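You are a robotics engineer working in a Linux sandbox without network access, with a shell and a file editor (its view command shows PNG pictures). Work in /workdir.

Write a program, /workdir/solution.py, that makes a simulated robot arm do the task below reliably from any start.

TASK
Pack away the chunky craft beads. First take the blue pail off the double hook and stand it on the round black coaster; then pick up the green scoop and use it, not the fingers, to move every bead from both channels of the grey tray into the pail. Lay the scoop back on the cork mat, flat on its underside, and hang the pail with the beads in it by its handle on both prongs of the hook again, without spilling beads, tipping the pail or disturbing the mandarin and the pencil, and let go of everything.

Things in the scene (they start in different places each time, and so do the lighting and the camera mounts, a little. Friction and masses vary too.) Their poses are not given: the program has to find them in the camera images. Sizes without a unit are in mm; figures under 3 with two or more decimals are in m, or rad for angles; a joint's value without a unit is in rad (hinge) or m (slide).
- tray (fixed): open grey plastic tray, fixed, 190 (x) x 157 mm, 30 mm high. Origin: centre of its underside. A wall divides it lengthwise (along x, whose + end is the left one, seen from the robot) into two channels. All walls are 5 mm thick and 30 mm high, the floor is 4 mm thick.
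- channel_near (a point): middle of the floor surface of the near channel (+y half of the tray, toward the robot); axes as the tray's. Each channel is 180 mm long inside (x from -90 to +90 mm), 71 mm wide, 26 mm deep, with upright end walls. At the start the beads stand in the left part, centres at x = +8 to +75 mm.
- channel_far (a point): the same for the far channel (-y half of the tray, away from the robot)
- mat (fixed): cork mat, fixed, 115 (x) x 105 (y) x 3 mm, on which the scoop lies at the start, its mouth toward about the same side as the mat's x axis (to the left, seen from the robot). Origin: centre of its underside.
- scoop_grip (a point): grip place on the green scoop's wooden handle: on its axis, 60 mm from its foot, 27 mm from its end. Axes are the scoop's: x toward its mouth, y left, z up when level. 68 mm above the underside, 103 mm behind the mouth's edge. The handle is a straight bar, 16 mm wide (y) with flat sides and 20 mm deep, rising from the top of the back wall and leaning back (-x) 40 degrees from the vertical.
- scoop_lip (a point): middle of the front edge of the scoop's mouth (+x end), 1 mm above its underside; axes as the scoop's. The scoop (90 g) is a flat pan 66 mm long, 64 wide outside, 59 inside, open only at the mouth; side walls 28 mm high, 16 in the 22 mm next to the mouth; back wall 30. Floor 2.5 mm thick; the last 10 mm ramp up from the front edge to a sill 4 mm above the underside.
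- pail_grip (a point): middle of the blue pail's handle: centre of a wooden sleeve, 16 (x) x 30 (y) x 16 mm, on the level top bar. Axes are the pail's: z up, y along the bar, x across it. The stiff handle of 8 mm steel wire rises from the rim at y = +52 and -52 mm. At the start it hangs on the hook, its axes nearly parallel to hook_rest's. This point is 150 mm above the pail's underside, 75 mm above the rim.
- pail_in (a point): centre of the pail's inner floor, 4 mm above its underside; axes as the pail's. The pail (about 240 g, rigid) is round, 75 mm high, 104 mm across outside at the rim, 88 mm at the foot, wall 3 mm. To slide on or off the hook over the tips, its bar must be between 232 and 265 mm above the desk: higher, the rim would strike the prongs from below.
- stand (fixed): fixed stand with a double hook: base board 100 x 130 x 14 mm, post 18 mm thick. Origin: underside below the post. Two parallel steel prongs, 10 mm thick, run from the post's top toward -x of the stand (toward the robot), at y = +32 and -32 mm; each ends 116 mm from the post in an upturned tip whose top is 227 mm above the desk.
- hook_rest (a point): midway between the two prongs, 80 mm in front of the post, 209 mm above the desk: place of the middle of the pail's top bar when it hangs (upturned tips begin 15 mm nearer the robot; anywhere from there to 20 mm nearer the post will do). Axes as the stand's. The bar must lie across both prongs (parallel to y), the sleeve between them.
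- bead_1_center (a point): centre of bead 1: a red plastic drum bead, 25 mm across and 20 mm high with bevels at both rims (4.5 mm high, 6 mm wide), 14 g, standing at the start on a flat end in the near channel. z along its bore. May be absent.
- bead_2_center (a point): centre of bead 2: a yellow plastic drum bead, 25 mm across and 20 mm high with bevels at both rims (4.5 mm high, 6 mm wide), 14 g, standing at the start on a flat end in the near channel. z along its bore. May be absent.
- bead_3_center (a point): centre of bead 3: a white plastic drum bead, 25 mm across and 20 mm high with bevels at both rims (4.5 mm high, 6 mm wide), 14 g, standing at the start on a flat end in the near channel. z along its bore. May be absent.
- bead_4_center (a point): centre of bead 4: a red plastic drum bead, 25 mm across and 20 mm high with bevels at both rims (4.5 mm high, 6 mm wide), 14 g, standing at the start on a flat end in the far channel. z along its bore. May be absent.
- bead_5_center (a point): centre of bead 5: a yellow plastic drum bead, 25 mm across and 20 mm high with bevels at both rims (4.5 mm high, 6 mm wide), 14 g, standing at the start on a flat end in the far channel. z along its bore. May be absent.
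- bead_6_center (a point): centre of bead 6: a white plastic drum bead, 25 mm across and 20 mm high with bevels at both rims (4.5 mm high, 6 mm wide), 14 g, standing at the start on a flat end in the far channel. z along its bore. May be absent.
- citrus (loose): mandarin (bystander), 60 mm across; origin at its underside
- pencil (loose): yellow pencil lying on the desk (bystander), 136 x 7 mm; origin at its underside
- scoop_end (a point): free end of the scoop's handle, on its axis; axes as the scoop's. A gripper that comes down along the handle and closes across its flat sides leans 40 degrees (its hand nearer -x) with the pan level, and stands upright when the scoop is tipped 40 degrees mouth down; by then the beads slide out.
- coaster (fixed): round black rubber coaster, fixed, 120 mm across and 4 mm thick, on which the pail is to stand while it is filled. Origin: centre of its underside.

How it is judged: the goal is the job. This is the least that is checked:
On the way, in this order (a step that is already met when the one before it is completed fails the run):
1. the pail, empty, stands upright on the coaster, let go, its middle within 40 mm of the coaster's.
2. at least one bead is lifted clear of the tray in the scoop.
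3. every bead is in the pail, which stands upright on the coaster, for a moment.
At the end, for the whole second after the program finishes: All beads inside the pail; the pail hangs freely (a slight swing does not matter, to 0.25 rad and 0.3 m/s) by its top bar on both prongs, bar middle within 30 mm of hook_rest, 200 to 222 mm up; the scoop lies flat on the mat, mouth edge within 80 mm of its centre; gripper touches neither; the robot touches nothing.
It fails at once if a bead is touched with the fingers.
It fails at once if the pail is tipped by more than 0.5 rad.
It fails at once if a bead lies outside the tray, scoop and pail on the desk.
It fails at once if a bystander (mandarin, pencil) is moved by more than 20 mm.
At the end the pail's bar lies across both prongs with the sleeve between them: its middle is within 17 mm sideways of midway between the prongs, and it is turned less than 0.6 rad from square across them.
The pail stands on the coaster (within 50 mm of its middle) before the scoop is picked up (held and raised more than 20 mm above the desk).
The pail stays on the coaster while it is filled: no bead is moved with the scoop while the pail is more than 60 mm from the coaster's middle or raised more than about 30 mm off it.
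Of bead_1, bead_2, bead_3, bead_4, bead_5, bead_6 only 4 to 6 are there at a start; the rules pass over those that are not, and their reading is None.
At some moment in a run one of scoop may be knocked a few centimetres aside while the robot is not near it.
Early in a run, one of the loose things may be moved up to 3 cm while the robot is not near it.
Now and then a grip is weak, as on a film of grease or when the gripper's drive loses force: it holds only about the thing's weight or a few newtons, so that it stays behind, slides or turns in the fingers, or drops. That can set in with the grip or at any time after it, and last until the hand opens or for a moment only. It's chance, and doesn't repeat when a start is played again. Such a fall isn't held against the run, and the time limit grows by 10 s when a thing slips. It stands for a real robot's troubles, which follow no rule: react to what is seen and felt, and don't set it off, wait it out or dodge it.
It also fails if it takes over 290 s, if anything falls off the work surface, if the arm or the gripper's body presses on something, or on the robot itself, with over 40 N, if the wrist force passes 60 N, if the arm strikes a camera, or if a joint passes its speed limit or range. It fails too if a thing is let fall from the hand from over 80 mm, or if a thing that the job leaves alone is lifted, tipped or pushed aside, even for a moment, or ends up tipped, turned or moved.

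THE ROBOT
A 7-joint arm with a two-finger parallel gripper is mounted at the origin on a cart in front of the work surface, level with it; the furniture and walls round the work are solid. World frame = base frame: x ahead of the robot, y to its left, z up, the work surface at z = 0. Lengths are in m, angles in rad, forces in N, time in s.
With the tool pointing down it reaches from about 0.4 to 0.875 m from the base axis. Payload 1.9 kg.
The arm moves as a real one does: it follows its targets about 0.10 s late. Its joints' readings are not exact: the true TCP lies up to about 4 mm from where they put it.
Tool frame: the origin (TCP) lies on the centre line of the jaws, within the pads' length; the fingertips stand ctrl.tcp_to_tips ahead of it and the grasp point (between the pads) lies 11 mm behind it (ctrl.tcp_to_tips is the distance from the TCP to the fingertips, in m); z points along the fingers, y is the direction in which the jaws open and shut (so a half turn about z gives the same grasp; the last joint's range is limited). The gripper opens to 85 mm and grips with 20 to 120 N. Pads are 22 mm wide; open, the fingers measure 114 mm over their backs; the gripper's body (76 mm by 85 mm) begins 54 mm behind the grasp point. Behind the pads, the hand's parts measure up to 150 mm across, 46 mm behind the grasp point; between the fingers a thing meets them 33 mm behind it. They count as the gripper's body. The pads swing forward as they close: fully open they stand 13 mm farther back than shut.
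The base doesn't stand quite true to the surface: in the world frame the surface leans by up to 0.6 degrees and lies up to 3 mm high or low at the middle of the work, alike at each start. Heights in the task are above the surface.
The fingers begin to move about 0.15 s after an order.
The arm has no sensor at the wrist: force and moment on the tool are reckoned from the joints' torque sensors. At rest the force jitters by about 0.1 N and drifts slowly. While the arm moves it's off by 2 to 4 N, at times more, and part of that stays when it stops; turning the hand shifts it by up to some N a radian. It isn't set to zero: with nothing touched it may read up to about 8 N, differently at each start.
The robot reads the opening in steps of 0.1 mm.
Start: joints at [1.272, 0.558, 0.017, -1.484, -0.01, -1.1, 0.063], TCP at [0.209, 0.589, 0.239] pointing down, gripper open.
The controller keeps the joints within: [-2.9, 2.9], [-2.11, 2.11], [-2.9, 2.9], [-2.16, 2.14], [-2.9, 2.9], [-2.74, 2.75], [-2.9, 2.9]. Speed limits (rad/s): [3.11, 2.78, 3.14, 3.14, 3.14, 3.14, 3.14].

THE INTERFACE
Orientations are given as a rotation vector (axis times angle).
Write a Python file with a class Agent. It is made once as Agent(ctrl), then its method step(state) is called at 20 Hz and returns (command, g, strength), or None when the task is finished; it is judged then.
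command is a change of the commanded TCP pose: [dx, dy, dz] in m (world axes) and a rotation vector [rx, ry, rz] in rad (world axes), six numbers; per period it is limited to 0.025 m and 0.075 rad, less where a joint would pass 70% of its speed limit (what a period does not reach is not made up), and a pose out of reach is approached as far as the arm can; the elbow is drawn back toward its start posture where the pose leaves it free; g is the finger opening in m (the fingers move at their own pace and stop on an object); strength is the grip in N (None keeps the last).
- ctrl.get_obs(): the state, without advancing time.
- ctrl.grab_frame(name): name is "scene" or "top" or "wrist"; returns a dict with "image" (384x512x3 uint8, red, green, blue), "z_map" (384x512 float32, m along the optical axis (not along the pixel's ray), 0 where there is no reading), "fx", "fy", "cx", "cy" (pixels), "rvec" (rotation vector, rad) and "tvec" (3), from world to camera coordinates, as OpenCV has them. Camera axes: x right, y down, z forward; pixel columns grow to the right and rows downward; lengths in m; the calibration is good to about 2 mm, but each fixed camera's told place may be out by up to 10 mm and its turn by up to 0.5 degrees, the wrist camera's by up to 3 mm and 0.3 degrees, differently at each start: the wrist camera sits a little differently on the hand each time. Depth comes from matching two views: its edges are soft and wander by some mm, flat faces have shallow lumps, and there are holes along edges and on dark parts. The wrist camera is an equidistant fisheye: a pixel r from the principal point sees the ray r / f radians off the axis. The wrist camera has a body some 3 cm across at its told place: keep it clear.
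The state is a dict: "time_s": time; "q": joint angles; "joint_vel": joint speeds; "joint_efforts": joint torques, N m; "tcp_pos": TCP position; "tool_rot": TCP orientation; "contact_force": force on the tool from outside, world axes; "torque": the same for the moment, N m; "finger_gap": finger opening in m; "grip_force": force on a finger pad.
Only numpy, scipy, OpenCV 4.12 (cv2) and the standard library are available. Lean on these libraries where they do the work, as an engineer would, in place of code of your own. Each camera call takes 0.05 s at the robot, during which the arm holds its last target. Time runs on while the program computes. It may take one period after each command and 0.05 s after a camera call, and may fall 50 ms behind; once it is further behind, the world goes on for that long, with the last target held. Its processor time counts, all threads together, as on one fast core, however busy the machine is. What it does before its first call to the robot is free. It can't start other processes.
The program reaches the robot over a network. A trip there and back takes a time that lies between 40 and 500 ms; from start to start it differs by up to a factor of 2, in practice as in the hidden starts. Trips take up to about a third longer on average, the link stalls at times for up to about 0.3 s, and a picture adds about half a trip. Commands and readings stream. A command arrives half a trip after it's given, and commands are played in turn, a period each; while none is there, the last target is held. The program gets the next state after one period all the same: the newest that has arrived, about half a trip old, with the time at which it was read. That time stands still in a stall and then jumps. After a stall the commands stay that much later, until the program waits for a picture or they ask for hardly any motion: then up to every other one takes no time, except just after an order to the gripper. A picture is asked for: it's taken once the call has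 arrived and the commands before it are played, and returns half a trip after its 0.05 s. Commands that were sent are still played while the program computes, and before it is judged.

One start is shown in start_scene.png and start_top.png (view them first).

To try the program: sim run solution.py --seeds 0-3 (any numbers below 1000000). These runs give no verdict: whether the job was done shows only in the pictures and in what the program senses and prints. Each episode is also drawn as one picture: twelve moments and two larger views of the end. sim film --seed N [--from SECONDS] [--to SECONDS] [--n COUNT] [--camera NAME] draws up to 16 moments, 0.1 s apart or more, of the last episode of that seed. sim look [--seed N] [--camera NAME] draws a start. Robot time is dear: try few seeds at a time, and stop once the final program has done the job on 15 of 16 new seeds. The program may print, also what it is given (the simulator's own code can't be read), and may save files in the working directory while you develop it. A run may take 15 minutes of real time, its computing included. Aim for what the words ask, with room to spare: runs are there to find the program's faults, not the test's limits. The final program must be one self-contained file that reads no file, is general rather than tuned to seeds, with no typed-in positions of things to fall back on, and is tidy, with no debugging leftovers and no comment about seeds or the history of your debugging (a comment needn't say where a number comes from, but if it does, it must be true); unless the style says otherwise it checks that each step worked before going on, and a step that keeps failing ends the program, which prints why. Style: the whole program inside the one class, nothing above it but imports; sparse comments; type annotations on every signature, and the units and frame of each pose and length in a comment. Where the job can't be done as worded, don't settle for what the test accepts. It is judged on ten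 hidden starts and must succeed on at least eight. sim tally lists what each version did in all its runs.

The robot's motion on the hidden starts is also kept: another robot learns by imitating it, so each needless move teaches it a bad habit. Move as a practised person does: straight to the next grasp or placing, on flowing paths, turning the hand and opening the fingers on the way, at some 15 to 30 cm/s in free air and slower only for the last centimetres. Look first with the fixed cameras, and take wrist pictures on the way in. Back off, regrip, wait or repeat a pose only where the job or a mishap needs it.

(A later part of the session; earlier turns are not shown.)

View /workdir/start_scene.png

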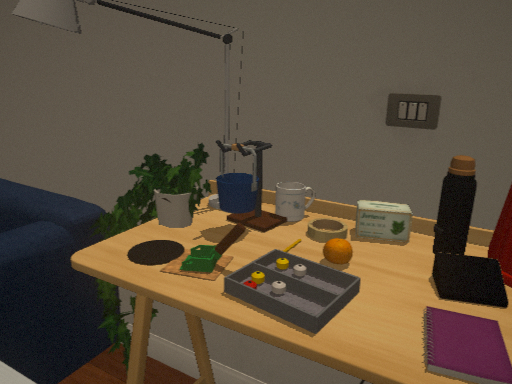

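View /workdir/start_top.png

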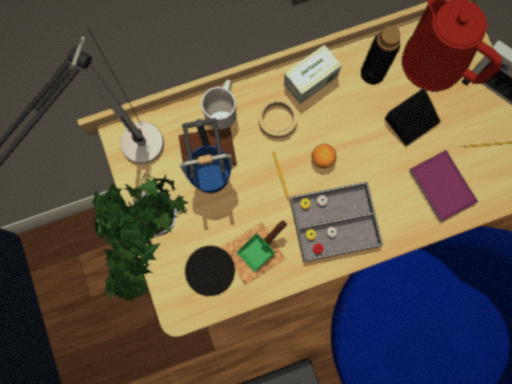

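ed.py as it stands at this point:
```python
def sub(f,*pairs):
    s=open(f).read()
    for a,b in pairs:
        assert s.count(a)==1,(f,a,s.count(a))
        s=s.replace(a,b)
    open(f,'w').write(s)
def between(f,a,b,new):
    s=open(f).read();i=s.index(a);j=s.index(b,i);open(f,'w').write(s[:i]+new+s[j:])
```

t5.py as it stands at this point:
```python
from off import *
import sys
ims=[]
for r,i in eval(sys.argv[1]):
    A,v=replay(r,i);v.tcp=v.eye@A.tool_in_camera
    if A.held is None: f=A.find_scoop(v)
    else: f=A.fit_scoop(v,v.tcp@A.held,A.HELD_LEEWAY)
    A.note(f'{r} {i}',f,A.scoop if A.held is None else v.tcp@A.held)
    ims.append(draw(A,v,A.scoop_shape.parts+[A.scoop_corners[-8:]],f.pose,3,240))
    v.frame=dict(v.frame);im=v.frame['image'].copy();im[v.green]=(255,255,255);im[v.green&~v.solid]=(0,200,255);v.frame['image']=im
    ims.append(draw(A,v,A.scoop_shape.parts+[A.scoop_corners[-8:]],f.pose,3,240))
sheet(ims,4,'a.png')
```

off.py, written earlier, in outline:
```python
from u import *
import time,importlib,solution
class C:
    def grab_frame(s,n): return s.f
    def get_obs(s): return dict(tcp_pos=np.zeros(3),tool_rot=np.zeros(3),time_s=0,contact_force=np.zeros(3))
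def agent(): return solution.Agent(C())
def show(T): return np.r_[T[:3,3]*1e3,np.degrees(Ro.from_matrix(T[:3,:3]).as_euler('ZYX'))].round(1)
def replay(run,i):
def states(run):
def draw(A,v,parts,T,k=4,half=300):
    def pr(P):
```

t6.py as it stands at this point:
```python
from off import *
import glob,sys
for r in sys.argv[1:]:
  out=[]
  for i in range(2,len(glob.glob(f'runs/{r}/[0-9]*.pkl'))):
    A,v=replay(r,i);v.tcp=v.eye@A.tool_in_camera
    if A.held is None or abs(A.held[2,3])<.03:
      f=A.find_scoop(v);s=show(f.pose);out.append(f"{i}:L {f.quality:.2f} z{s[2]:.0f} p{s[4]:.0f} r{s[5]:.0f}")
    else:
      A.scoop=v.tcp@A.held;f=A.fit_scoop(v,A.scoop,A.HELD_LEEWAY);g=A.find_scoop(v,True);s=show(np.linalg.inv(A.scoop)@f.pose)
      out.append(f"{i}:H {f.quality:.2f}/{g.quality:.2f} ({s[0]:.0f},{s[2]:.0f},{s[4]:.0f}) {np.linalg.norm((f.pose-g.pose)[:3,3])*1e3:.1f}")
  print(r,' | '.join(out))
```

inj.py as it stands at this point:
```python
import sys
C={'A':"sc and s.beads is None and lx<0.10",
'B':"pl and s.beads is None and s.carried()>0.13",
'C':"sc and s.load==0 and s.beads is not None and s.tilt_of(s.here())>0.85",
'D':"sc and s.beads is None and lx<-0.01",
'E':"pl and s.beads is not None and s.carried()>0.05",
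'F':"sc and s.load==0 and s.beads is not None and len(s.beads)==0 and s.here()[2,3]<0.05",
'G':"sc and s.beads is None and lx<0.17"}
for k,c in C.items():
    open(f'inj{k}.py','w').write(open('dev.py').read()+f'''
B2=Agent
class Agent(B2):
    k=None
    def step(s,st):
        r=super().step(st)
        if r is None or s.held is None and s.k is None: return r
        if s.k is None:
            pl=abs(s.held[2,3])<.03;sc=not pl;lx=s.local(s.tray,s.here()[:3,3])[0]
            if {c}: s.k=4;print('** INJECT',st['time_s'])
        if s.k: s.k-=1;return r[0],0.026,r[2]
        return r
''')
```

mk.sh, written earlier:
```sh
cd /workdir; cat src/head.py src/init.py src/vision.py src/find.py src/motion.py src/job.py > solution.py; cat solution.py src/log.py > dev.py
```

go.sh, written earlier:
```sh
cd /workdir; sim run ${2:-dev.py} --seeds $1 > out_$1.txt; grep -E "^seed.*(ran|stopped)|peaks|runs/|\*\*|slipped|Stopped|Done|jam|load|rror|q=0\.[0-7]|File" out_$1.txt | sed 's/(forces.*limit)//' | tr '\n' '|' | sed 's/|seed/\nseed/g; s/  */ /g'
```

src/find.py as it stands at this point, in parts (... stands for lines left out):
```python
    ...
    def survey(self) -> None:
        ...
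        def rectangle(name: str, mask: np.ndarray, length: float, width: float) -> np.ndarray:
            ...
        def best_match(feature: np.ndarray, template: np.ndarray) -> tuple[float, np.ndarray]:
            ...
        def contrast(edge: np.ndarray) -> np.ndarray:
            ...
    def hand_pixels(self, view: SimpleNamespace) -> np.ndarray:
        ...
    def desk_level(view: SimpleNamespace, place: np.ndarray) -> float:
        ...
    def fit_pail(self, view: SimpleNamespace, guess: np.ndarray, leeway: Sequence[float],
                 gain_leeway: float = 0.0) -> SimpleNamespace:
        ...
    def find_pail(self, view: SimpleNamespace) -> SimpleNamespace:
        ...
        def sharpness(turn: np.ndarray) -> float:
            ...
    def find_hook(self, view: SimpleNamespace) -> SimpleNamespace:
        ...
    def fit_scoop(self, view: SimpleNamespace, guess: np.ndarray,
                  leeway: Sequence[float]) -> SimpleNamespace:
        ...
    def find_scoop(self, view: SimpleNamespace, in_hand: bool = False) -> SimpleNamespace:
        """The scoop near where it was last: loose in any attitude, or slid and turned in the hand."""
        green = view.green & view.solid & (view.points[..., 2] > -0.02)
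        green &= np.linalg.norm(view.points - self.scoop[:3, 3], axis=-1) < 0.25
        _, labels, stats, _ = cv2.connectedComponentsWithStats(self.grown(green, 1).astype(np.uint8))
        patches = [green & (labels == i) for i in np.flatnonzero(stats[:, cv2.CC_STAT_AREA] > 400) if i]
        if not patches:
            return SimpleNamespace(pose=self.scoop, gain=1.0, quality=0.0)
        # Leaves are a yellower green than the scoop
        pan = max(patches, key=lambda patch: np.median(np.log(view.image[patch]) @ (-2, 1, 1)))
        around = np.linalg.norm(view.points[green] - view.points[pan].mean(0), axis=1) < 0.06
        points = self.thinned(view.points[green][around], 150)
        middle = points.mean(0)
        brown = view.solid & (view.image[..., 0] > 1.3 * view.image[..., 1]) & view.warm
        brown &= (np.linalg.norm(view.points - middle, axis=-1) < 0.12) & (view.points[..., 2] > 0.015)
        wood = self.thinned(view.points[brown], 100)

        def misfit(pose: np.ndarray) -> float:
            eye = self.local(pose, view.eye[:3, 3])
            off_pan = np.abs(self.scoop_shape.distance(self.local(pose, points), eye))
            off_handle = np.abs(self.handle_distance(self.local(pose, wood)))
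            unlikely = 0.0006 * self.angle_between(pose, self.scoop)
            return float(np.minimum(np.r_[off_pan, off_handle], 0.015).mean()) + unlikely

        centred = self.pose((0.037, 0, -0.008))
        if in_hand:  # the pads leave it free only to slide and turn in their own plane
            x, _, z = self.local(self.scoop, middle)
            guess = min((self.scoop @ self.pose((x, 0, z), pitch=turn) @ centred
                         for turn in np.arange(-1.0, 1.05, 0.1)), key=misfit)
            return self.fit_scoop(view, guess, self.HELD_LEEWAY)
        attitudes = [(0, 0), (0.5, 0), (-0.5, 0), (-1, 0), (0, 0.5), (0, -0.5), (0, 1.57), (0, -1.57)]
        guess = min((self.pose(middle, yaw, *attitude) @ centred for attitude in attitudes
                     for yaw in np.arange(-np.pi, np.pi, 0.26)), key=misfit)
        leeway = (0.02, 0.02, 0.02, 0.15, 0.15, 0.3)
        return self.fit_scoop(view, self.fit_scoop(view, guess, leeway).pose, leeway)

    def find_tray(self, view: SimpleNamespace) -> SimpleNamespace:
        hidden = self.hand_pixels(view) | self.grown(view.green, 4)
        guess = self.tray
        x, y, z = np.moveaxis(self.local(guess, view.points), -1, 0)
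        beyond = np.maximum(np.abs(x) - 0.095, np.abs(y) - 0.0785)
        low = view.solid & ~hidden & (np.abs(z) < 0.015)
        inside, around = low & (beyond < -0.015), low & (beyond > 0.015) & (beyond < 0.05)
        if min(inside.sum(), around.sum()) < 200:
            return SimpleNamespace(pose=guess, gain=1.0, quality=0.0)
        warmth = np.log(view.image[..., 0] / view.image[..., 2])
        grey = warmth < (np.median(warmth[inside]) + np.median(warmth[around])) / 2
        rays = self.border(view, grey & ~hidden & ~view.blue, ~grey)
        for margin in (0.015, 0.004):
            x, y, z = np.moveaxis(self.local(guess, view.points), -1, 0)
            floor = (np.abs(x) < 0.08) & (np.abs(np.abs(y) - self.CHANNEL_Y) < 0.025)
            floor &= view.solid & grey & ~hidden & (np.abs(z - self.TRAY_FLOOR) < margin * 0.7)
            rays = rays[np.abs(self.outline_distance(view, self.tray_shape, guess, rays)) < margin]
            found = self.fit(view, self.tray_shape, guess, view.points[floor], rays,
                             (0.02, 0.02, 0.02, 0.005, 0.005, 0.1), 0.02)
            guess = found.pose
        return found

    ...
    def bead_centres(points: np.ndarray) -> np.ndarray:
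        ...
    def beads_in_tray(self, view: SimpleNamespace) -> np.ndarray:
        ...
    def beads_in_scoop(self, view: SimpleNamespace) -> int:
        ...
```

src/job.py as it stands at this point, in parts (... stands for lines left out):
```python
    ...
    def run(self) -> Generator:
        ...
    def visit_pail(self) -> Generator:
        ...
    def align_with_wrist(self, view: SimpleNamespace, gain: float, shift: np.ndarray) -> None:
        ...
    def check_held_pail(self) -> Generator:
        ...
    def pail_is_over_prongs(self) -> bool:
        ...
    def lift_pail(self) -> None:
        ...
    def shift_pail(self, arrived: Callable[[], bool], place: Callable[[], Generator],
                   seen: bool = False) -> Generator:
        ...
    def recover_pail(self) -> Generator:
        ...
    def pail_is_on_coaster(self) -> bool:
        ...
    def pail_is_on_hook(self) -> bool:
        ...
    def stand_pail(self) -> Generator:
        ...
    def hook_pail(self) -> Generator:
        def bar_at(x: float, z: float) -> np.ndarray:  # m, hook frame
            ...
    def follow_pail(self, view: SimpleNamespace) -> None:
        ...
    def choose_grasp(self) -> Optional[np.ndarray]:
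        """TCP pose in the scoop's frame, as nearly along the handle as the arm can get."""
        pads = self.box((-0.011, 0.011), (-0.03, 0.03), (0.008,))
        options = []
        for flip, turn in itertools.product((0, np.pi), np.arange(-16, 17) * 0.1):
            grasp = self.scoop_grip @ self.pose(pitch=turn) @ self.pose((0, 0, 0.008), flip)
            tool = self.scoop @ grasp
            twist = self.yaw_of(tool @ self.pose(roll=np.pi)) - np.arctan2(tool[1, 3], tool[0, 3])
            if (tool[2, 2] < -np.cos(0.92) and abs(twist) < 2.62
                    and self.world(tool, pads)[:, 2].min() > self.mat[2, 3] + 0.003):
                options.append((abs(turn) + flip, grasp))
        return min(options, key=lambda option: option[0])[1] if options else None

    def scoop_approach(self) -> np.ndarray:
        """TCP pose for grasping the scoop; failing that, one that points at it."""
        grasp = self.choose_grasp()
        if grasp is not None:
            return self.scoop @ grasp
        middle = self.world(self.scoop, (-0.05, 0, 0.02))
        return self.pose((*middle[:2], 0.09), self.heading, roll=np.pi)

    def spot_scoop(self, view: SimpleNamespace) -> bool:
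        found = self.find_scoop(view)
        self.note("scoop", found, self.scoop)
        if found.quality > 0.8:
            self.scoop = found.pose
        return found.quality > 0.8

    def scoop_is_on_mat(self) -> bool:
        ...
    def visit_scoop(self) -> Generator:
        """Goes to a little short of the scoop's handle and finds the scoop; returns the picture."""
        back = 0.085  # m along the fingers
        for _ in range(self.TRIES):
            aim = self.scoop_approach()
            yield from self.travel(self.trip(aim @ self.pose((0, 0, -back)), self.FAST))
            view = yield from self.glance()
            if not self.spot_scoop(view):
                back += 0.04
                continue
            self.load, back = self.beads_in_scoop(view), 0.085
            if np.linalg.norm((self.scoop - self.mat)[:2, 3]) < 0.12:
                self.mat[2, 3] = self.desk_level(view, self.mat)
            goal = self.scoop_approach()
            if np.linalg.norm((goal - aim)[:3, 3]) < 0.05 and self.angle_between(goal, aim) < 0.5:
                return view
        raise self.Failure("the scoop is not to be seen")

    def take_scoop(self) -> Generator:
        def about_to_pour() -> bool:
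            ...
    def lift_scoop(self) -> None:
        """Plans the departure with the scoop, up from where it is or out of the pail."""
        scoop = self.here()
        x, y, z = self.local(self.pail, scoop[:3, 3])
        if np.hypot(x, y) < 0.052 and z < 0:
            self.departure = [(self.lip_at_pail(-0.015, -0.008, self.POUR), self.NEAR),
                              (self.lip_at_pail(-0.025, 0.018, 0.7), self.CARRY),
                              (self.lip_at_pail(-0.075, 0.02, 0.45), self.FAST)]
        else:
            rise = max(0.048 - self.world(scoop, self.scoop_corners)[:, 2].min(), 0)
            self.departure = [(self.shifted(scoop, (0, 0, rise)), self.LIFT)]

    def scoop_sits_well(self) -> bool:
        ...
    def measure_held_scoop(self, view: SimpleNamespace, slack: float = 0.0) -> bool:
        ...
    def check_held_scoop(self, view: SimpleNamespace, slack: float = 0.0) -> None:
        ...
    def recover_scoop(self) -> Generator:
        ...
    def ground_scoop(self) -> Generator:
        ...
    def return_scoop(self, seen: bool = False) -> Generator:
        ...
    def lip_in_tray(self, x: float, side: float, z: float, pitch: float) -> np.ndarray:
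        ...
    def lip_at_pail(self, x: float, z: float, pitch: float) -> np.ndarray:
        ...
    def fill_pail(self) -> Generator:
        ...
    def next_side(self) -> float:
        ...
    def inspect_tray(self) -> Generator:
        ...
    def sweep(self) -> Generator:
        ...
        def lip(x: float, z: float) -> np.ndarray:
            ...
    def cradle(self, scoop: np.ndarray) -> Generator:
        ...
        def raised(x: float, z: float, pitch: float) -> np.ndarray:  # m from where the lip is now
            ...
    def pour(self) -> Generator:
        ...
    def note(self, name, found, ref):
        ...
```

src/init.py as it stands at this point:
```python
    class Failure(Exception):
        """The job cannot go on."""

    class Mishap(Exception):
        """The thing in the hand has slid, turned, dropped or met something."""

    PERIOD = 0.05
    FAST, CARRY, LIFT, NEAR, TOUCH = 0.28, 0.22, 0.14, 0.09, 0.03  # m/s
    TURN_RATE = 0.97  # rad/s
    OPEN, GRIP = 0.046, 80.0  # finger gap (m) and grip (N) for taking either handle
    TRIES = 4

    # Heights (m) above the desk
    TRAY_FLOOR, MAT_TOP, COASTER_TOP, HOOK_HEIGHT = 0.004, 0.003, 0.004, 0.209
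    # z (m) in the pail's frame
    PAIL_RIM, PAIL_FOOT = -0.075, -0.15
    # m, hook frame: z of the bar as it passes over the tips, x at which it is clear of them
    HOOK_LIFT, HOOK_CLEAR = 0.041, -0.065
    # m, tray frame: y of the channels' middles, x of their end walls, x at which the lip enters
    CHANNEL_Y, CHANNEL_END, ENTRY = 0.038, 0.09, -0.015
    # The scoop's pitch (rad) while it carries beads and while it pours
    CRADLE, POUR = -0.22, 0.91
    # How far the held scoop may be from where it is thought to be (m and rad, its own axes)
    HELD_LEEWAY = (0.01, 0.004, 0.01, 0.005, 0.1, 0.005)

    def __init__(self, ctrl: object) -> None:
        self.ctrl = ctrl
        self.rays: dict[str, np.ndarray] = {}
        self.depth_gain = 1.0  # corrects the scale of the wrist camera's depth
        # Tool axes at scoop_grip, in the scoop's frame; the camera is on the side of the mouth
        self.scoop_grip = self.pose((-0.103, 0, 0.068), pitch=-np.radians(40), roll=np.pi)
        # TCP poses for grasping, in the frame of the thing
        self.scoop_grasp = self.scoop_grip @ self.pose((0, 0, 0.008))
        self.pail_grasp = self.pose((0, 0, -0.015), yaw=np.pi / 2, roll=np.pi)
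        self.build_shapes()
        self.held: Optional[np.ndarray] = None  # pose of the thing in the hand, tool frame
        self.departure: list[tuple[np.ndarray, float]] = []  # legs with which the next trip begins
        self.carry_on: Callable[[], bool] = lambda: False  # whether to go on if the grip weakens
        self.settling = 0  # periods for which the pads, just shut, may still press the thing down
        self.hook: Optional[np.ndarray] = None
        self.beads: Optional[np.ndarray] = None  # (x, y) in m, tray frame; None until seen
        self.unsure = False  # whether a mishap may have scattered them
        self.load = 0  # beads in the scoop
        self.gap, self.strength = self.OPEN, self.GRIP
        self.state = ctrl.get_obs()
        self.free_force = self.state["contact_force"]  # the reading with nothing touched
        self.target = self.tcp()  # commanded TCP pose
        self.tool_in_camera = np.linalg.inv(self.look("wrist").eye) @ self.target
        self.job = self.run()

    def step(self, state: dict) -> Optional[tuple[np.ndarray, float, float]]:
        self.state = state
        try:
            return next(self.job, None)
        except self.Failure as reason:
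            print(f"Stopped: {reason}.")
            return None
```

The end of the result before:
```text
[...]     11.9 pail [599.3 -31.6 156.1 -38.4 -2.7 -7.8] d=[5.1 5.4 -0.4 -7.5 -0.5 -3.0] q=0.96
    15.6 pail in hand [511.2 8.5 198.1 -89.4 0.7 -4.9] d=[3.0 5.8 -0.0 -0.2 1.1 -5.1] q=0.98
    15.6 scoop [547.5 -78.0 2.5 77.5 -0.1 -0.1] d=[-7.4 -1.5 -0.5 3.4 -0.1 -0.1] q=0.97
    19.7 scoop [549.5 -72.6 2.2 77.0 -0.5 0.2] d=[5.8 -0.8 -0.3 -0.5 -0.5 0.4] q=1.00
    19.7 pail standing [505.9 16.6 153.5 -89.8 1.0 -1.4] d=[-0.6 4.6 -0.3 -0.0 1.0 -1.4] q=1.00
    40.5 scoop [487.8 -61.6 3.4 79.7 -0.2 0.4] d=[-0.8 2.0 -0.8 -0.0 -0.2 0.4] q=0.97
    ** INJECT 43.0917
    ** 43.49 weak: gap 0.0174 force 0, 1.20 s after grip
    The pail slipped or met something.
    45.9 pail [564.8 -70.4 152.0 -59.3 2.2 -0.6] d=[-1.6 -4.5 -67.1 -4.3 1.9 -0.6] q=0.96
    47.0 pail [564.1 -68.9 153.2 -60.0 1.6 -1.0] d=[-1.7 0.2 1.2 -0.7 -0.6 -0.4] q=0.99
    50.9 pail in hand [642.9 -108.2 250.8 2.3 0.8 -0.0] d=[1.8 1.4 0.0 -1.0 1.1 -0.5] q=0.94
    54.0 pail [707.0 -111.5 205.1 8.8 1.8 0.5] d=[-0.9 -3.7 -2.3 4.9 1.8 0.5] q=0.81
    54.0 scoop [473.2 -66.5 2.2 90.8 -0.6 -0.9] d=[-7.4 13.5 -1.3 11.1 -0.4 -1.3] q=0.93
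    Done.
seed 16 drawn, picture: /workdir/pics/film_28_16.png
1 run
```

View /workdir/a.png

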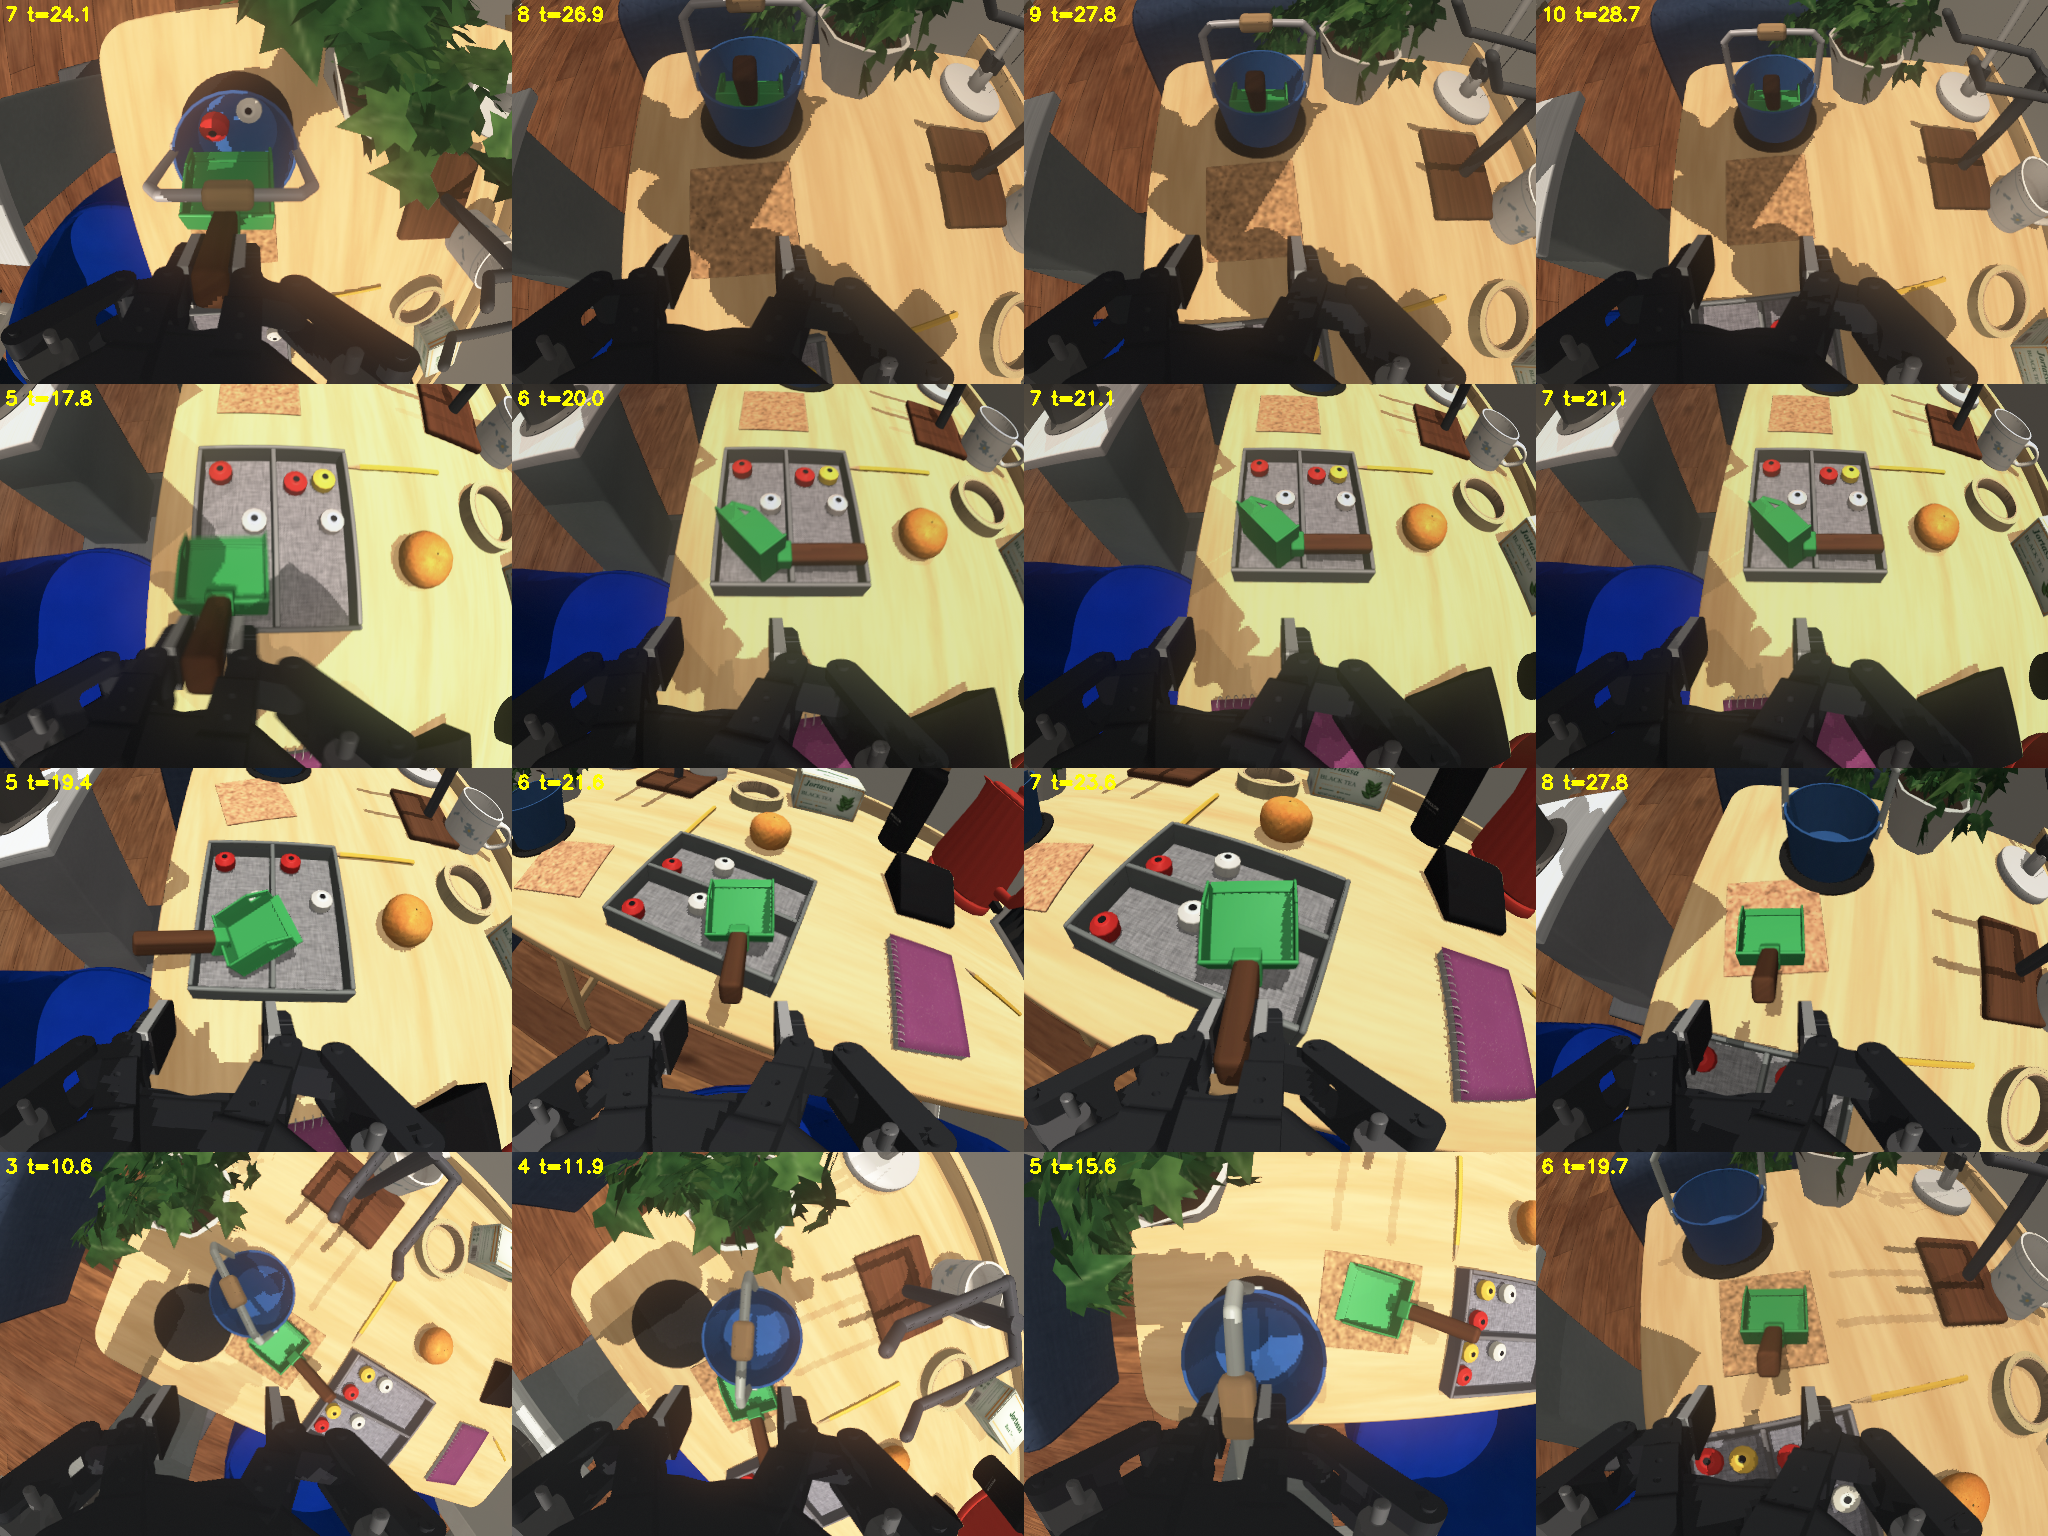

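```bash
cd /workdir; python3 - <<'E'
from ed import *
between('src/find.py',"        brown = view.solid","        def misfit",'''        redness = view.image[..., 0] / view.image[..., 1]
        brown = view.solid & view.warm & (redness > 1.25) & (redness < 2.3) & (view.points[..., 2] > 0.012)
        brown &= np.linalg.norm(view.points - middle, axis=-1) < 0.12
        wood = self.thinned(view.points[brown & self.largest(self.grown(brown, 2))], 100)

''')
between('src/find.py',"        attitudes = [","    def find_tray",'''        guesses = [self.pose(middle, yaw, pitch) @ centred
                   for pitch in (0, 0.5, -0.5) for yaw in np.arange(-np.pi, np.pi, 0.26)]
        if len(wood) > 30:  # any roll about the handle as it is seen
            axis = np.linalg.svd(wood - wood.mean(0), full_matrices=False)[2][0]
            axis *= np.sign((middle - wood.mean(0)) @ axis)
            sight = wood.mean(0) - view.eye[:3, 3]
            grip = wood.mean(0) + 0.007 * sight / np.linalg.norm(sight)
            grip += axis * (np.min((wood - grip) @ axis) + 0.025)
            along = self.from_rotvec(grip, Rotation.align_vectors([axis], [(0, 0, 1)])[0].as_rotvec())
            guesses += [along @ self.pose(yaw=roll) @ np.linalg.inv(self.scoop_grip)
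                        for roll in np.arange(0, 2 * np.pi, 0.2)]
        leeway, fits = (0.02, 0.02, 0.02, 0.15, 0.15, 0.3), []
        for guess in sorted(guesses, key=misfit)[:3]:
            fits.append(self.fit_scoop(view, self.fit_scoop(view, guess, leeway).pose, leeway))
            if fits[-1].quality > 0.88:
                break
        return max(fits, key=lambda fit: fit.quality)

''')
sub('src/find.py',("np.flatnonzero(stats[:, cv2.CC_STAT_AREA] > 400)","np.flatnonzero(stats[:, cv2.CC_STAT_AREA] > 300)"))
between('src/job.py',"        pads = self.box","    def scoop_approach",'''        def within_reach(tool: np.ndarray, lean: float) -> bool:
            twist = self.yaw_of(tool @ self.pose(roll=np.pi)) - np.arctan2(tool[1, 3], tool[0, 3])
            return tool[2, 2] < -np.cos(lean) and abs(twist) < 2.62

        def tips_are_clear(tool: np.ndarray) -> bool:
            x, y, z = self.local(self.tray, self.world(tool, tips)).T
            over_tray = (np.abs(x) < 0.1) & (np.abs(y) < 0.085)
            return bool((z > np.where(over_tray, 0.031, 0.006)).all())

        tips = self.box((-0.011, 0.011), (-0.03, 0.03), (0.008,))
        options = itertools.product((0, np.pi, np.pi / 2, -np.pi / 2), np.arange(-15, 16) * 0.1,
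                                    (0, 0.006, 0.012))
        for faces, turn, shy in sorted(options, key=lambda o: abs(o[0]) + abs(o[1]) + 20 * o[2]):
            grasp = self.scoop_grip @ self.pose(yaw=faces, pitch=turn) @ self.pose((0, 0, 0.008 - shy))
            tool = self.scoop @ grasp
            if within_reach(tool, 0.95) and tips_are_clear(tool) and within_reach(self.mat @ grasp, 1.1):
                return grasp
        return None

''')
sub('src/job.py',
('''        found = self.find_scoop(view)
        self.note("scoop", found, self.scoop)
        if found.quality > 0.8:
            self.scoop = found.pose
        return found.quality > 0.8
''','''        """Finds the loose scoop. If it is only glimpsed, notes where to look at it from above."""
        found = self.find_scoop(view)
        self.note("scoop", found, self.scoop)
        if found.quality > 0.8:
            self.scoop = found.pose
        elif found.quality > 0.3 and np.linalg.norm((found.pose - self.scoop)[:2, 3]) < 0.12:
            middle = self.world(found.pose, (-0.033, 0, 0.01))
            self.scoop = self.pose(middle, self.heading, 0.5) @ self.pose((0.033, 0, -0.01))
        return found.quality > 0.8
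'''),
("                back += 0.04\n","                back += 0.02\n"),
('''            self.departure = [(self.lip_at_pail(-0.015, -0.008, self.POUR), self.NEAR),
                              (self.lip_at_pail(-0.025, 0.018, 0.7), self.CARRY),
                              (self.lip_at_pail(-0.075, 0.02, 0.45), self.FAST)]
''','''            self.departure = [(self.lip_at_pail(-0.025, 0.018, 0.7), self.CARRY),
                              (self.lip_at_pail(-0.075, 0.02, 0.45), self.FAST)]
            if z < self.PAIL_RIM - 0.02:  # it has fallen in
                self.departure[:0] = [(self.shifted(scoop, (0, 0, 0.018)), 0.06),
                                      (self.lip_at_pail(-0.01, -0.008, self.POUR), 0.06)]
'''))
E
sh mk.sh; export OMP_NUM_THREADS=1; python3 t5.py "[('016',8),('017',6),('017',7),('014',5)]"; python3 -c "
from off import *
for r,i in (('017',6),('014',5),('014',8)):
  A,v=replay(r,i);t=time.time();A.spot_scoop(v);t1=time.time();g=A.choose_grasp();print(t1-t,time.time()-t1,None if g is None else (show(np.linalg.inv(A.scoop_grip)@g),show(A.scoop@g@A.pose(roll=np.pi))))
"; (python3 t6.py 002 003 005 & python3 t6.py 009 011 012; wait) | tr '|' '\n' | grep L | tr '\n' '|'
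```

View /workdir/a.png

```text
26.9 016 8 [528.8 58.7 26.0 87.7 13.6 1.8] d=[61.1 1.3 23.0 1.8 13.6 1.8] q=0.98
20.0 017 6 [437.6 -352.1 33.3 133.3 0.2 88.5] d=[-15.1 23.5 30.3 40.7 0.2 88.5] q=0.90
21.1 017 7 [438.0 -351.6 32.5 133.2 0.5 88.5] d=[-14.6 23.0 29.5 40.6 0.5 88.5] q=0.88
19.4 014 5 [529.2 -341.1 39.0 22.7 -26.4 -11.2] d=[-29.7 -56.2 36.0 -67.4 -26.4 -11.2] q=0.91
20.0 scoop [437.6 -352.1 33.3 133.3 0.2 88.5] d=[-15.1 23.5 30.3 40.7 0.2 88.5] q=0.90
0.30237627029418945 0.041136741638183594 None
19.4 scoop [529.2 -341.1 39.0 22.7 -26.4 -11.2] d=[-29.7 -56.2 36.0 -67.4 -26.4 -11.2] q=0.91
0.2346940040588379 0.0015137195587158203 (array([ -2.4,   0. ,   7.6,  -0. , -17.2,   0. ]), array([ 417.7, -374.9,   48. ,   29.2,  -48.6,  -15.3]))
27.8 scoop [490.3 -77.4 4.5 100.5 -0.6 0.1] d=[-4.3 0.8 1.5 0.4 -0.6 0.1] q=1.00
0.20918655395507812 0.0006115436553955078 (array([0., 0., 8., 0., 0., 0.]), array([ 508.3, -174.3,   65.3,  100.4,  -40.6,    0.1]))
009 2:L 0.95 z1 p-0 r-0 | 3:L 0.96 z-1 p0 r-0 | 4:L 1.00 z1 p-0 r1 | 11:L 0.97 z-1 p-2 r3 | 12:L 1.00 z1 p-2 r4 | 15:L 0.96 z0 p-0 r-0 | 16:L 0.94 z-1 p-0 r-0 | 17:L 0.94 z-1 p-0 r-0|011 2:L 0.94 z6 p-0 r-1 | 3:L 0.93 z3 p0 r0 | 4:L 1.00 z3 p-0 r1 | 14:L 0.93 z11 p-10 r0 | 15:L 1.00 z11 p-10 r0 | 17:L 0.94 z2 p-0 r1 | 18:L 0.92 z2 p-1 r-1 | 19:L 0.95 z1 p-0 r-1|012 2:L 0.91 z4 p-0 r-1 | 3:L 0.95 z1 p0 r0 | 4:L 1.00 z0 p-0 r0 | 11:L 0.98 z0 p-0 r-0 | 12:L 0.95 z2 p-1 r-2 | 13:L 0.94 z2 p-2 r0 | 14:L 1.00 z2 p-2 r-0 | 15:L 1.00 z1 p-2 r-0 | 16:L 1.00 z0 p-0 r0|002 2:L 0.94 z7 p-0 r-1 | 3:L 0.98 z2 p-0 r0 | 4:L 1.00 z1 p-0 r1 | 12:L 0.93 z4 p-2 r-4 | 13:L 0.93 z4 p-2 r-4 | 14:L 0.91 z4 p-2 r-5 | 15:L 1.00 z4 p-2 r-3 | 16:L 1.00 z3 p-0 r0|003 2:L 0.96 z3 p-0 r-0 | 3:L 0.98 z2 p0 r0 | 4:L 1.00 z-0 p-0 r-0 | 5:L 1.00 z0 p-1 r-0 | 6:L 1.00 z-0 p-0 r-0 | 16:L 0.95 z0 p0 r1 | 17:L 0.88 z-32 p45 r-14 | 18:L 0.96 z-1 p-1 r0 | 19:L 1.00 z-1 p-1 r0 | 20:L 1.00 z-0 p-0 r0|005 2:L 0.94 z11 p-1 r-1 | 3:L 0.98 z3 p-1 r-0 | 4:L 1.00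 z1 p-1 r0 | 8:L 0.93 z1 p0 r1 | 14:L 0.95 z7 p-8 r1 | 15:L 0.96 z9 p-8 r-2 | 16:L 0.97 z8 p-8 r0 | 17:L 0.99 z6 p-8 r0 | 18:L 1.00 z2 p-0 r-0|
```

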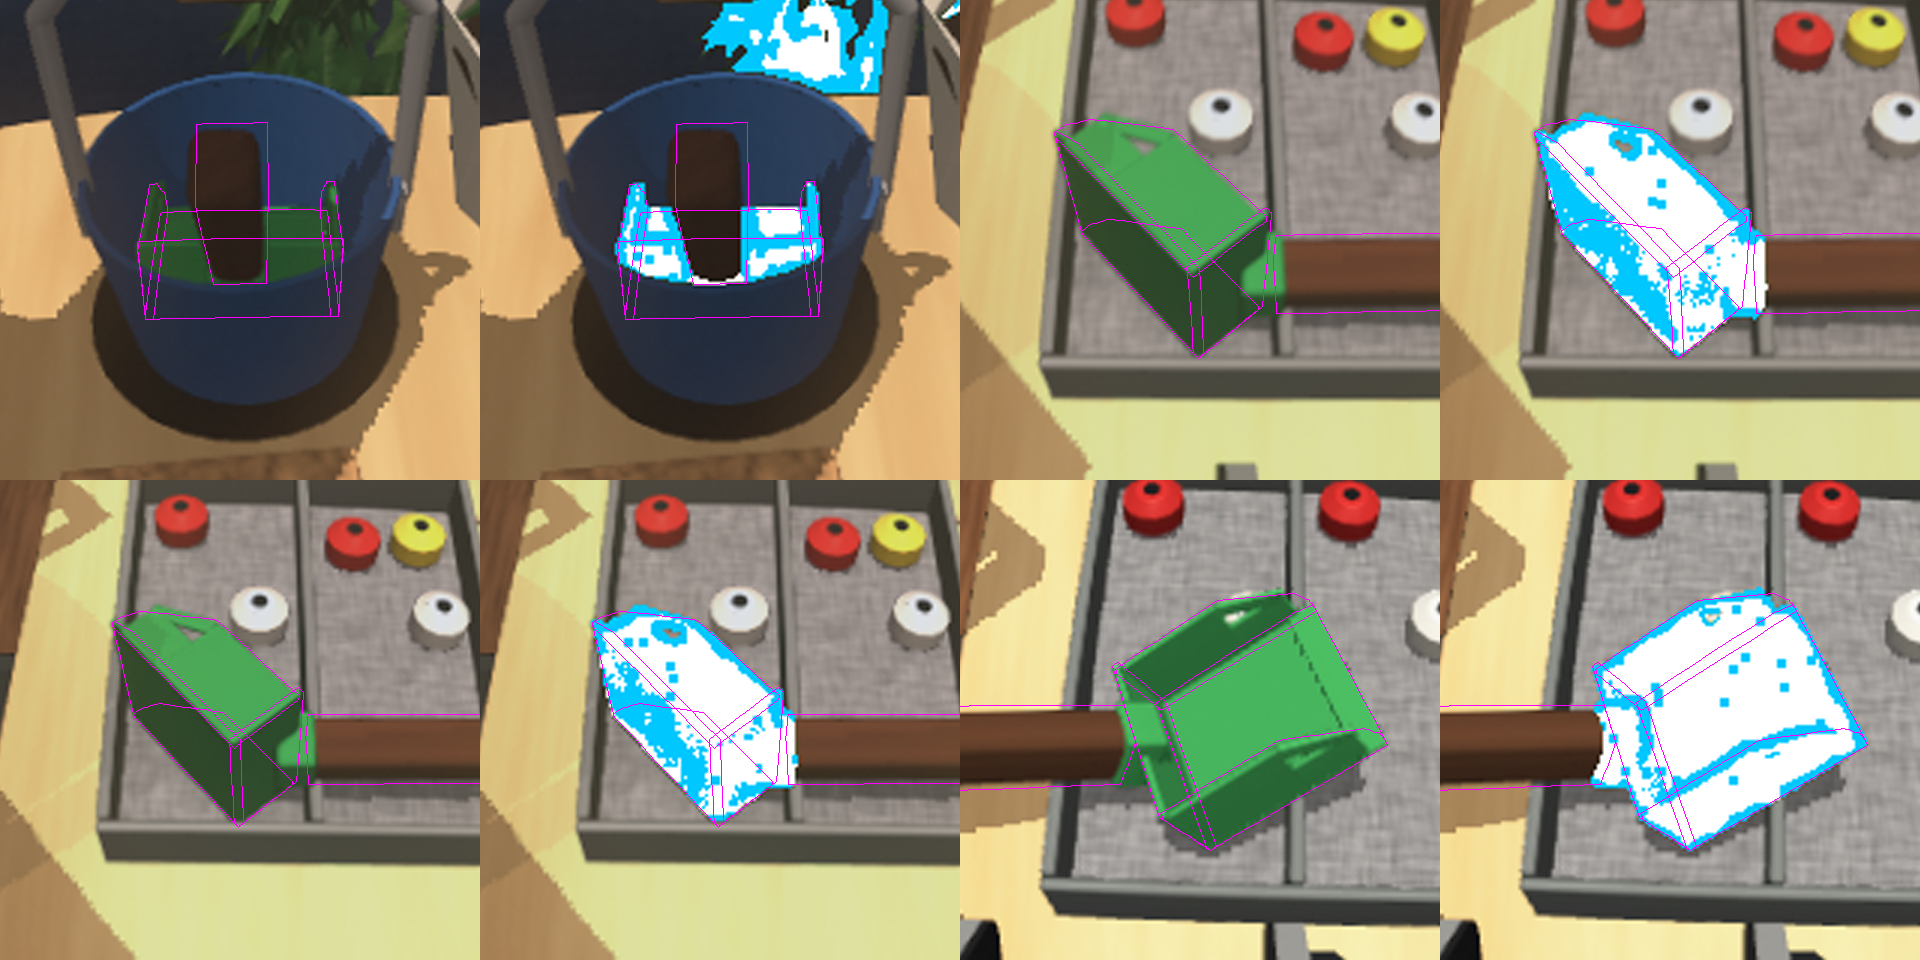

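```bash
cd /workdir; python3 - <<'E'
from ed import *
between('src/job.py',"        def tips_are_clear","        options = itertools",'''        def fingers_are_clear(tool: np.ndarray) -> bool:
            x, y, z = self.local(tool, self.clutter).T
            return np.sum((np.abs(x) < 0.014) & (np.abs(y) < 0.036) & (z < 0.01) & (z > -0.05)) < 20

''')
sub('src/job.py',("if within_reach(tool, 0.95) and tips_are_clear(tool) and within_reach(self.mat @ grasp, 1.1):","if (within_reach(tool, 0.95) and within_reach(self.mat @ grasp, 1.1)\n                    and fingers_are_clear(tool)):"),
('''            self.scoop = found.pose
        elif found''','''            self.scoop = found.pose
            points = view.points[view.solid & ~view.green & ~self.hand_pixels(view)]
            inner = self.local(self.scoop, points)
            self.clutter = points[np.abs(self.handle_distance(inner) - 0.035) < 0.028]
        elif found'''))
sub('src/init.py',("        self.load = 0","        self.clutter = np.empty((0, 3))  # points (m) on what lies around the scoop's handle\n        self.load = 0"))
sub('src/find.py',('''        guesses = [self.pose(middle, yaw, pitch) @ centred
''','''        leeway, fits = (0.02, 0.02, 0.02, 0.15, 0.15, 0.3), []
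        if misfit(self.scoop) < 0.004:
            found = self.fit_scoop(view, self.scoop, leeway)
            if found.quality > 0.9:
                return found
        guesses = [self.pose(middle, yaw, pitch) @ centred
'''),('''        leeway, fits = (0.02, 0.02, 0.02, 0.15, 0.15, 0.3), []
        for guess''','''        for guess'''))
E
sh mk.sh; export OMP_NUM_THREADS=1; python3 -c "
from off import *
for r,i in [('017',6),('016',8),('014',5),('014',8),('005',8),('005',17),('011',15),('012',14)]+[(f'{k:03d}',4) for k in range(2,14)]:
  A,v=replay(r,i);t=time.time();A.spot_scoop(v);t1=time.time();g=A.choose_grasp();print('   ',round(t1-t,2),None if g is None else (show(np.linalg.inv(A.scoop_grip)@g),show(A.scoop@g@A.pose(roll=np.pi)),show(A.mat@g@A.pose(roll=np.pi))))
" | cut -c1-230; python3 inj.py; for p in C:14 D:15; do sh go.sh ${p#*:} inj${p%:*}.py; echo; done
```

```text
20.0 scoop [437.6 -352.1 33.3 133.3 0.2 88.5] d=[-15.1 23.5 30.3 40.7 0.2 88.5] q=0.90
    0.53 None
26.9 scoop [528.8 58.7 26.0 87.7 13.6 1.8] d=[61.1 1.3 23.0 1.8 13.6 1.8] q=0.98
    0.61 (array([0., 0., 8., 0., 0., 0.]), array([527.5, -21.9, 109.2,  86.4, -26.3,   1.9]), array([ 511.8, -196.2,   61.2,   90. ,  -40. ,   -0. ]))
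19.4 scoop [529.2 -341.1 39.0 22.7 -26.4 -11.2] d=[-29.7 -56.2 36.0 -67.4 -26.4 -11.2] q=0.91
    0.43 (array([ -2.4,   0. ,   7.6,  -0. , -17.2,   0. ]), array([ 417.7, -374.9,   48. ,   29.2,  -48.6,  -15.3]), array([ 513.5, -193.6,   61.4,  100.3,  -22.8,   -0. ]))
27.8 scoop [490.3 -77.2 4.3 100.4 -0.7 0.1] d=[-4.1 0.8 1.3 0.3 -0.7 0.1] q=1.00
    0.28 (array([0., 0., 8., 0., 0., 0.]), array([ 508.2, -174.1,   65. ,  100.4,  -40.7,    0.1]), array([ 513.1, -191.6,   62.7,  100.3,  -40. ,   -0. ]))
23.9 scoop [453.0 -255.1 1.2 97.3 0.0 0.8] d=[-1.4 1.4 -1.8 0.5 0.0 0.8] q=0.93
    0.16 (array([0., 0., 8., 0., 0., 0.]), array([ 466.3, -352. ,   63.1,   96.7,  -40. ,    1. ]), array([ 534.6, -193.2,   59.4,   93.4,  -40. ,   -0. ]))
54.4 scoop [542.7 -110.9 6.3 94.2 -7.8 0.2] d=[5.0 -0.9 -3.7 -1.6 -1.0 5.3] q=0.99
    0.18 (array([0., 0., 8., 0., 0., 0.]), array([ 550.6, -216. ,   54.4,   94.1,  -47.8,    0.2]), array([ 534.6, -193.2,   59.4,   93.4,  -40. ,   -0. ]))
45.8 scoop [506.4 -93.3 11.4 74.2 -10.3 0.1] d=[6.4 -0.5 -1.4 0.0 0.2 -0.5] q=1.00
    0.21 (array([0., 0., 8., 0., 0., 0.]), array([ 477.3, -196.6,   54.8,   74.1,  -50.3,    0.2]), array([ 508.5, -185.1,   61.4,   76.2,  -40. ,   -0. ]))
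49.3 scoop [506.5 -19.3 1.5 97.6 -1.8 -0.3] d=[4.2 -2.1 -1.3 -0.3 0.4 1.0] q=1.00
    0.19 (array([0., 0., 8., 0., 0., 0.]), array([ 519.5, -118.2,   60.3,   97.9,  -41.8,   -0.4]), array([ 490.1, -195.3,   58.4,   90. ,  -40. ,   -0. ]))
13.3 scoop [497.2 -63.4 1.4 93.2 -0.4 0.8] d=[4.0 -0.5 -0.5 0.4 0.0 0.1] q=1.00
    0.15 (array([0., 0., 8., 0., 0., 0.]), array([ 503.6, -161.4,   62.7,   92.5,  -40.4,    1.1]), array([ 514.7, -197.6,   61.9,   96.9,  -40. ,   -0. ]))
13.8 scoop [518.4 -67.8 -0.2 99.0 -0.3 0.0] d=[2.9 -5.2 -2.0 -0.2 -0.5 -0.5] q=1.00
    0.23 (array([0., 0., 8., 0., 0., 0.]), array([ 533.8, -164.8,   61.1,   99. ,  -40.3,    0. ]), array([ 504.6, -204.4,   61.9,   83.1,  -40. ,   -0. ]))
13.4 scoop [508.5 -65.6 -1.9 108.9 -0.3 0.5] d=[7.0 1.1 -4.9 0.5 -0.3 0.5] q=1.00
    0.42 (array([0., 0., 8., 0., 0., 0.]), array([ 540.8, -158.3,   59.4,  108.5,  -40.3,    0.6]), array([ 554.6, -204.5,   61.9,  103.8,  -40. ,   -0. ]))
13.2 scoop [517.7 -76.0 1.3 103.7 -0.6 0.1] d=[1.5 -4.1 -1.5 -0.7 0.1 0.6] q=1.00
    0.17 (array([0., 0., 8., 0., 0., 0.]), array([ 541.1, -171.7,   62.1,  103.5,  -40.6,    0.2]), array([ 534.6, -193.2,   61.9,   93.4,  -40. ,   -0. ]))
14.0 scoop [479.0 -49.9 2.9 83.0 -0.9 -0.3] d=[30.4 27.2 -1.6 -26.0 -0.9 -1.0] q=0.96
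    0.31 (array([0., 0., 8., 0., 0., 0.]), array([ 466.5, -148. ,   63.2,   83.2,  -40.9,   -0.4]), array([ 529.6, -203. ,   61.9,   96.9,  -40. ,   -0. ]))
13.6 scoop [473.7 -55.8 0.1 116.6 -0.2 0.4] d=[5.2 -1.7 -0.8 -0.3 0.6 1.2] q=1.00
    0.23 (array([0., 0., 8., 0., 0., 0.]), array([ 518. , -143.4,   61.6,  116.3,  -40.2,    0.5]), array([ 519.4, -187.6,   61.9,  100.3,  -40. ,   -0. ]))
13.2 scoop [510.3 -47.4 3.2 84.4 -0.5 0.3] d=[3.4 -1.6 -0.7 -0.3 -0.4 0.0] q=1.00
    0.23 (array([0., 0., 8., 0., 0., 0.]), array([ 501.2, -145.4,   64.1,   84.1,  -40.5,    0.5]), array([ 522.5, -194.6,   61.9,   96.9,  -40. ,   -0. ]))
13.9 scoop [505.3 -50.6 1.3 76.2 -0.5 0.6] d=[8.7 0.4 1.8 0.1 -0.5 0.6] q=1.00
    0.25 (array([0., 0., 8., 0., 0., 0.]), array([ 482.4, -146.3,   62.3,   75.7,  -40.5,    0.8]), array([ 486.3, -195.4,   61.9,   79.7,  -40. ,   -0. ]))
13.0 scoop [503.6 -73.1 1.7 73.4 -0.3 0.4] d=[3.2 -0.7 -1.5 -0.1 -0.6 0.3] q=1.00
    0.26 (array([0., 0., 8., 0., 0., 0.]), array([ 476. , -167.4,   63. ,   73. ,  -40.3,    0.6]), array([ 484. , -198.5,   61.9,   79.7,  -40. ,   -0. ]))
12.8 scoop [530.5 -48.0 3.1 73.4 -0.5 0.6] d=[5.0 -0.0 -0.3 0.5 -0.6 -0.5] q=1.00
    0.21 (array([0., 0., 8., 0., 0., 0.]), array([ 503.1, -142.5,   64.2,   72.9,  -40.5,    0.8]), array([ 508.5, -185.1,   61.9,   76.2,  -40. ,   -0. ]))
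14.0 scoop [486.3 -54.4 -0.0 80.0 -0.1 0.3] d=[1.7 0.4 -1.6 -0.2 0.1 0.8] q=1.00
    0.14 (array([0., 0., 8., 0., 0., 0.]), array([ 469.6, -151. ,   61.6,   79.8,  -40.1,    0.3]), array([ 490.1, -195.3,   61.9,   90. ,  -40. ,   -0. ]))
14.3 scoop [531.3 -78.3 -0.8 109.4 -0.7 -0.6] d=[2.1 -6.9 -3.1 -0.7 -0.3 -0.8] q=1.00
    0.22 (array([0., 0., 8., 0., 0., 0.]), array([ 563.4, -171.5,   59.8,  109.9,  -40.7,   -0.8]), array([ 554. , -205.2,   61.9,  103.8,  -40. ,   -0. ]))
seed 14: stopped at 30.76 s: the force at the wrist passed 60 N (30.76 s, 0.98 s of it while the program computed)| peaks : {'wrist_N': 61.27, 'joint_speed': 0.54}| /workdir/runs/019| ** 7.17 weak: gap 0.0155 force 40, 1.39 s after grip| load 2| load 0| ** INJECT 23.4583| The scoop slipped or met something.| ** 24.00 weak: gap 0.0186 force 0, 9.64 s after grip| 26.4 scoop [519.0 -5.6 -11.0 -103.1 55.2 -5.5] d=[-3.6 6.0 -14.0 170.8 55.2 -5.5] q=0.63| The scoop slipped or met something.|
seed 15: ran (74.97 s, 1.52 s of it while the program computed)| peaks : {'wrist_N': 14.3, 'joint_speed': 0.67}| /workdir/runs/020| ** INJECT 17.3083| The scoop slipped or met something.| ** 17.51 weak: gap 0.0151 force 78, 1.82 s after grip| The scoop slipped or met something.| load 2| load 0| load 3| load 0| Done.|
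```

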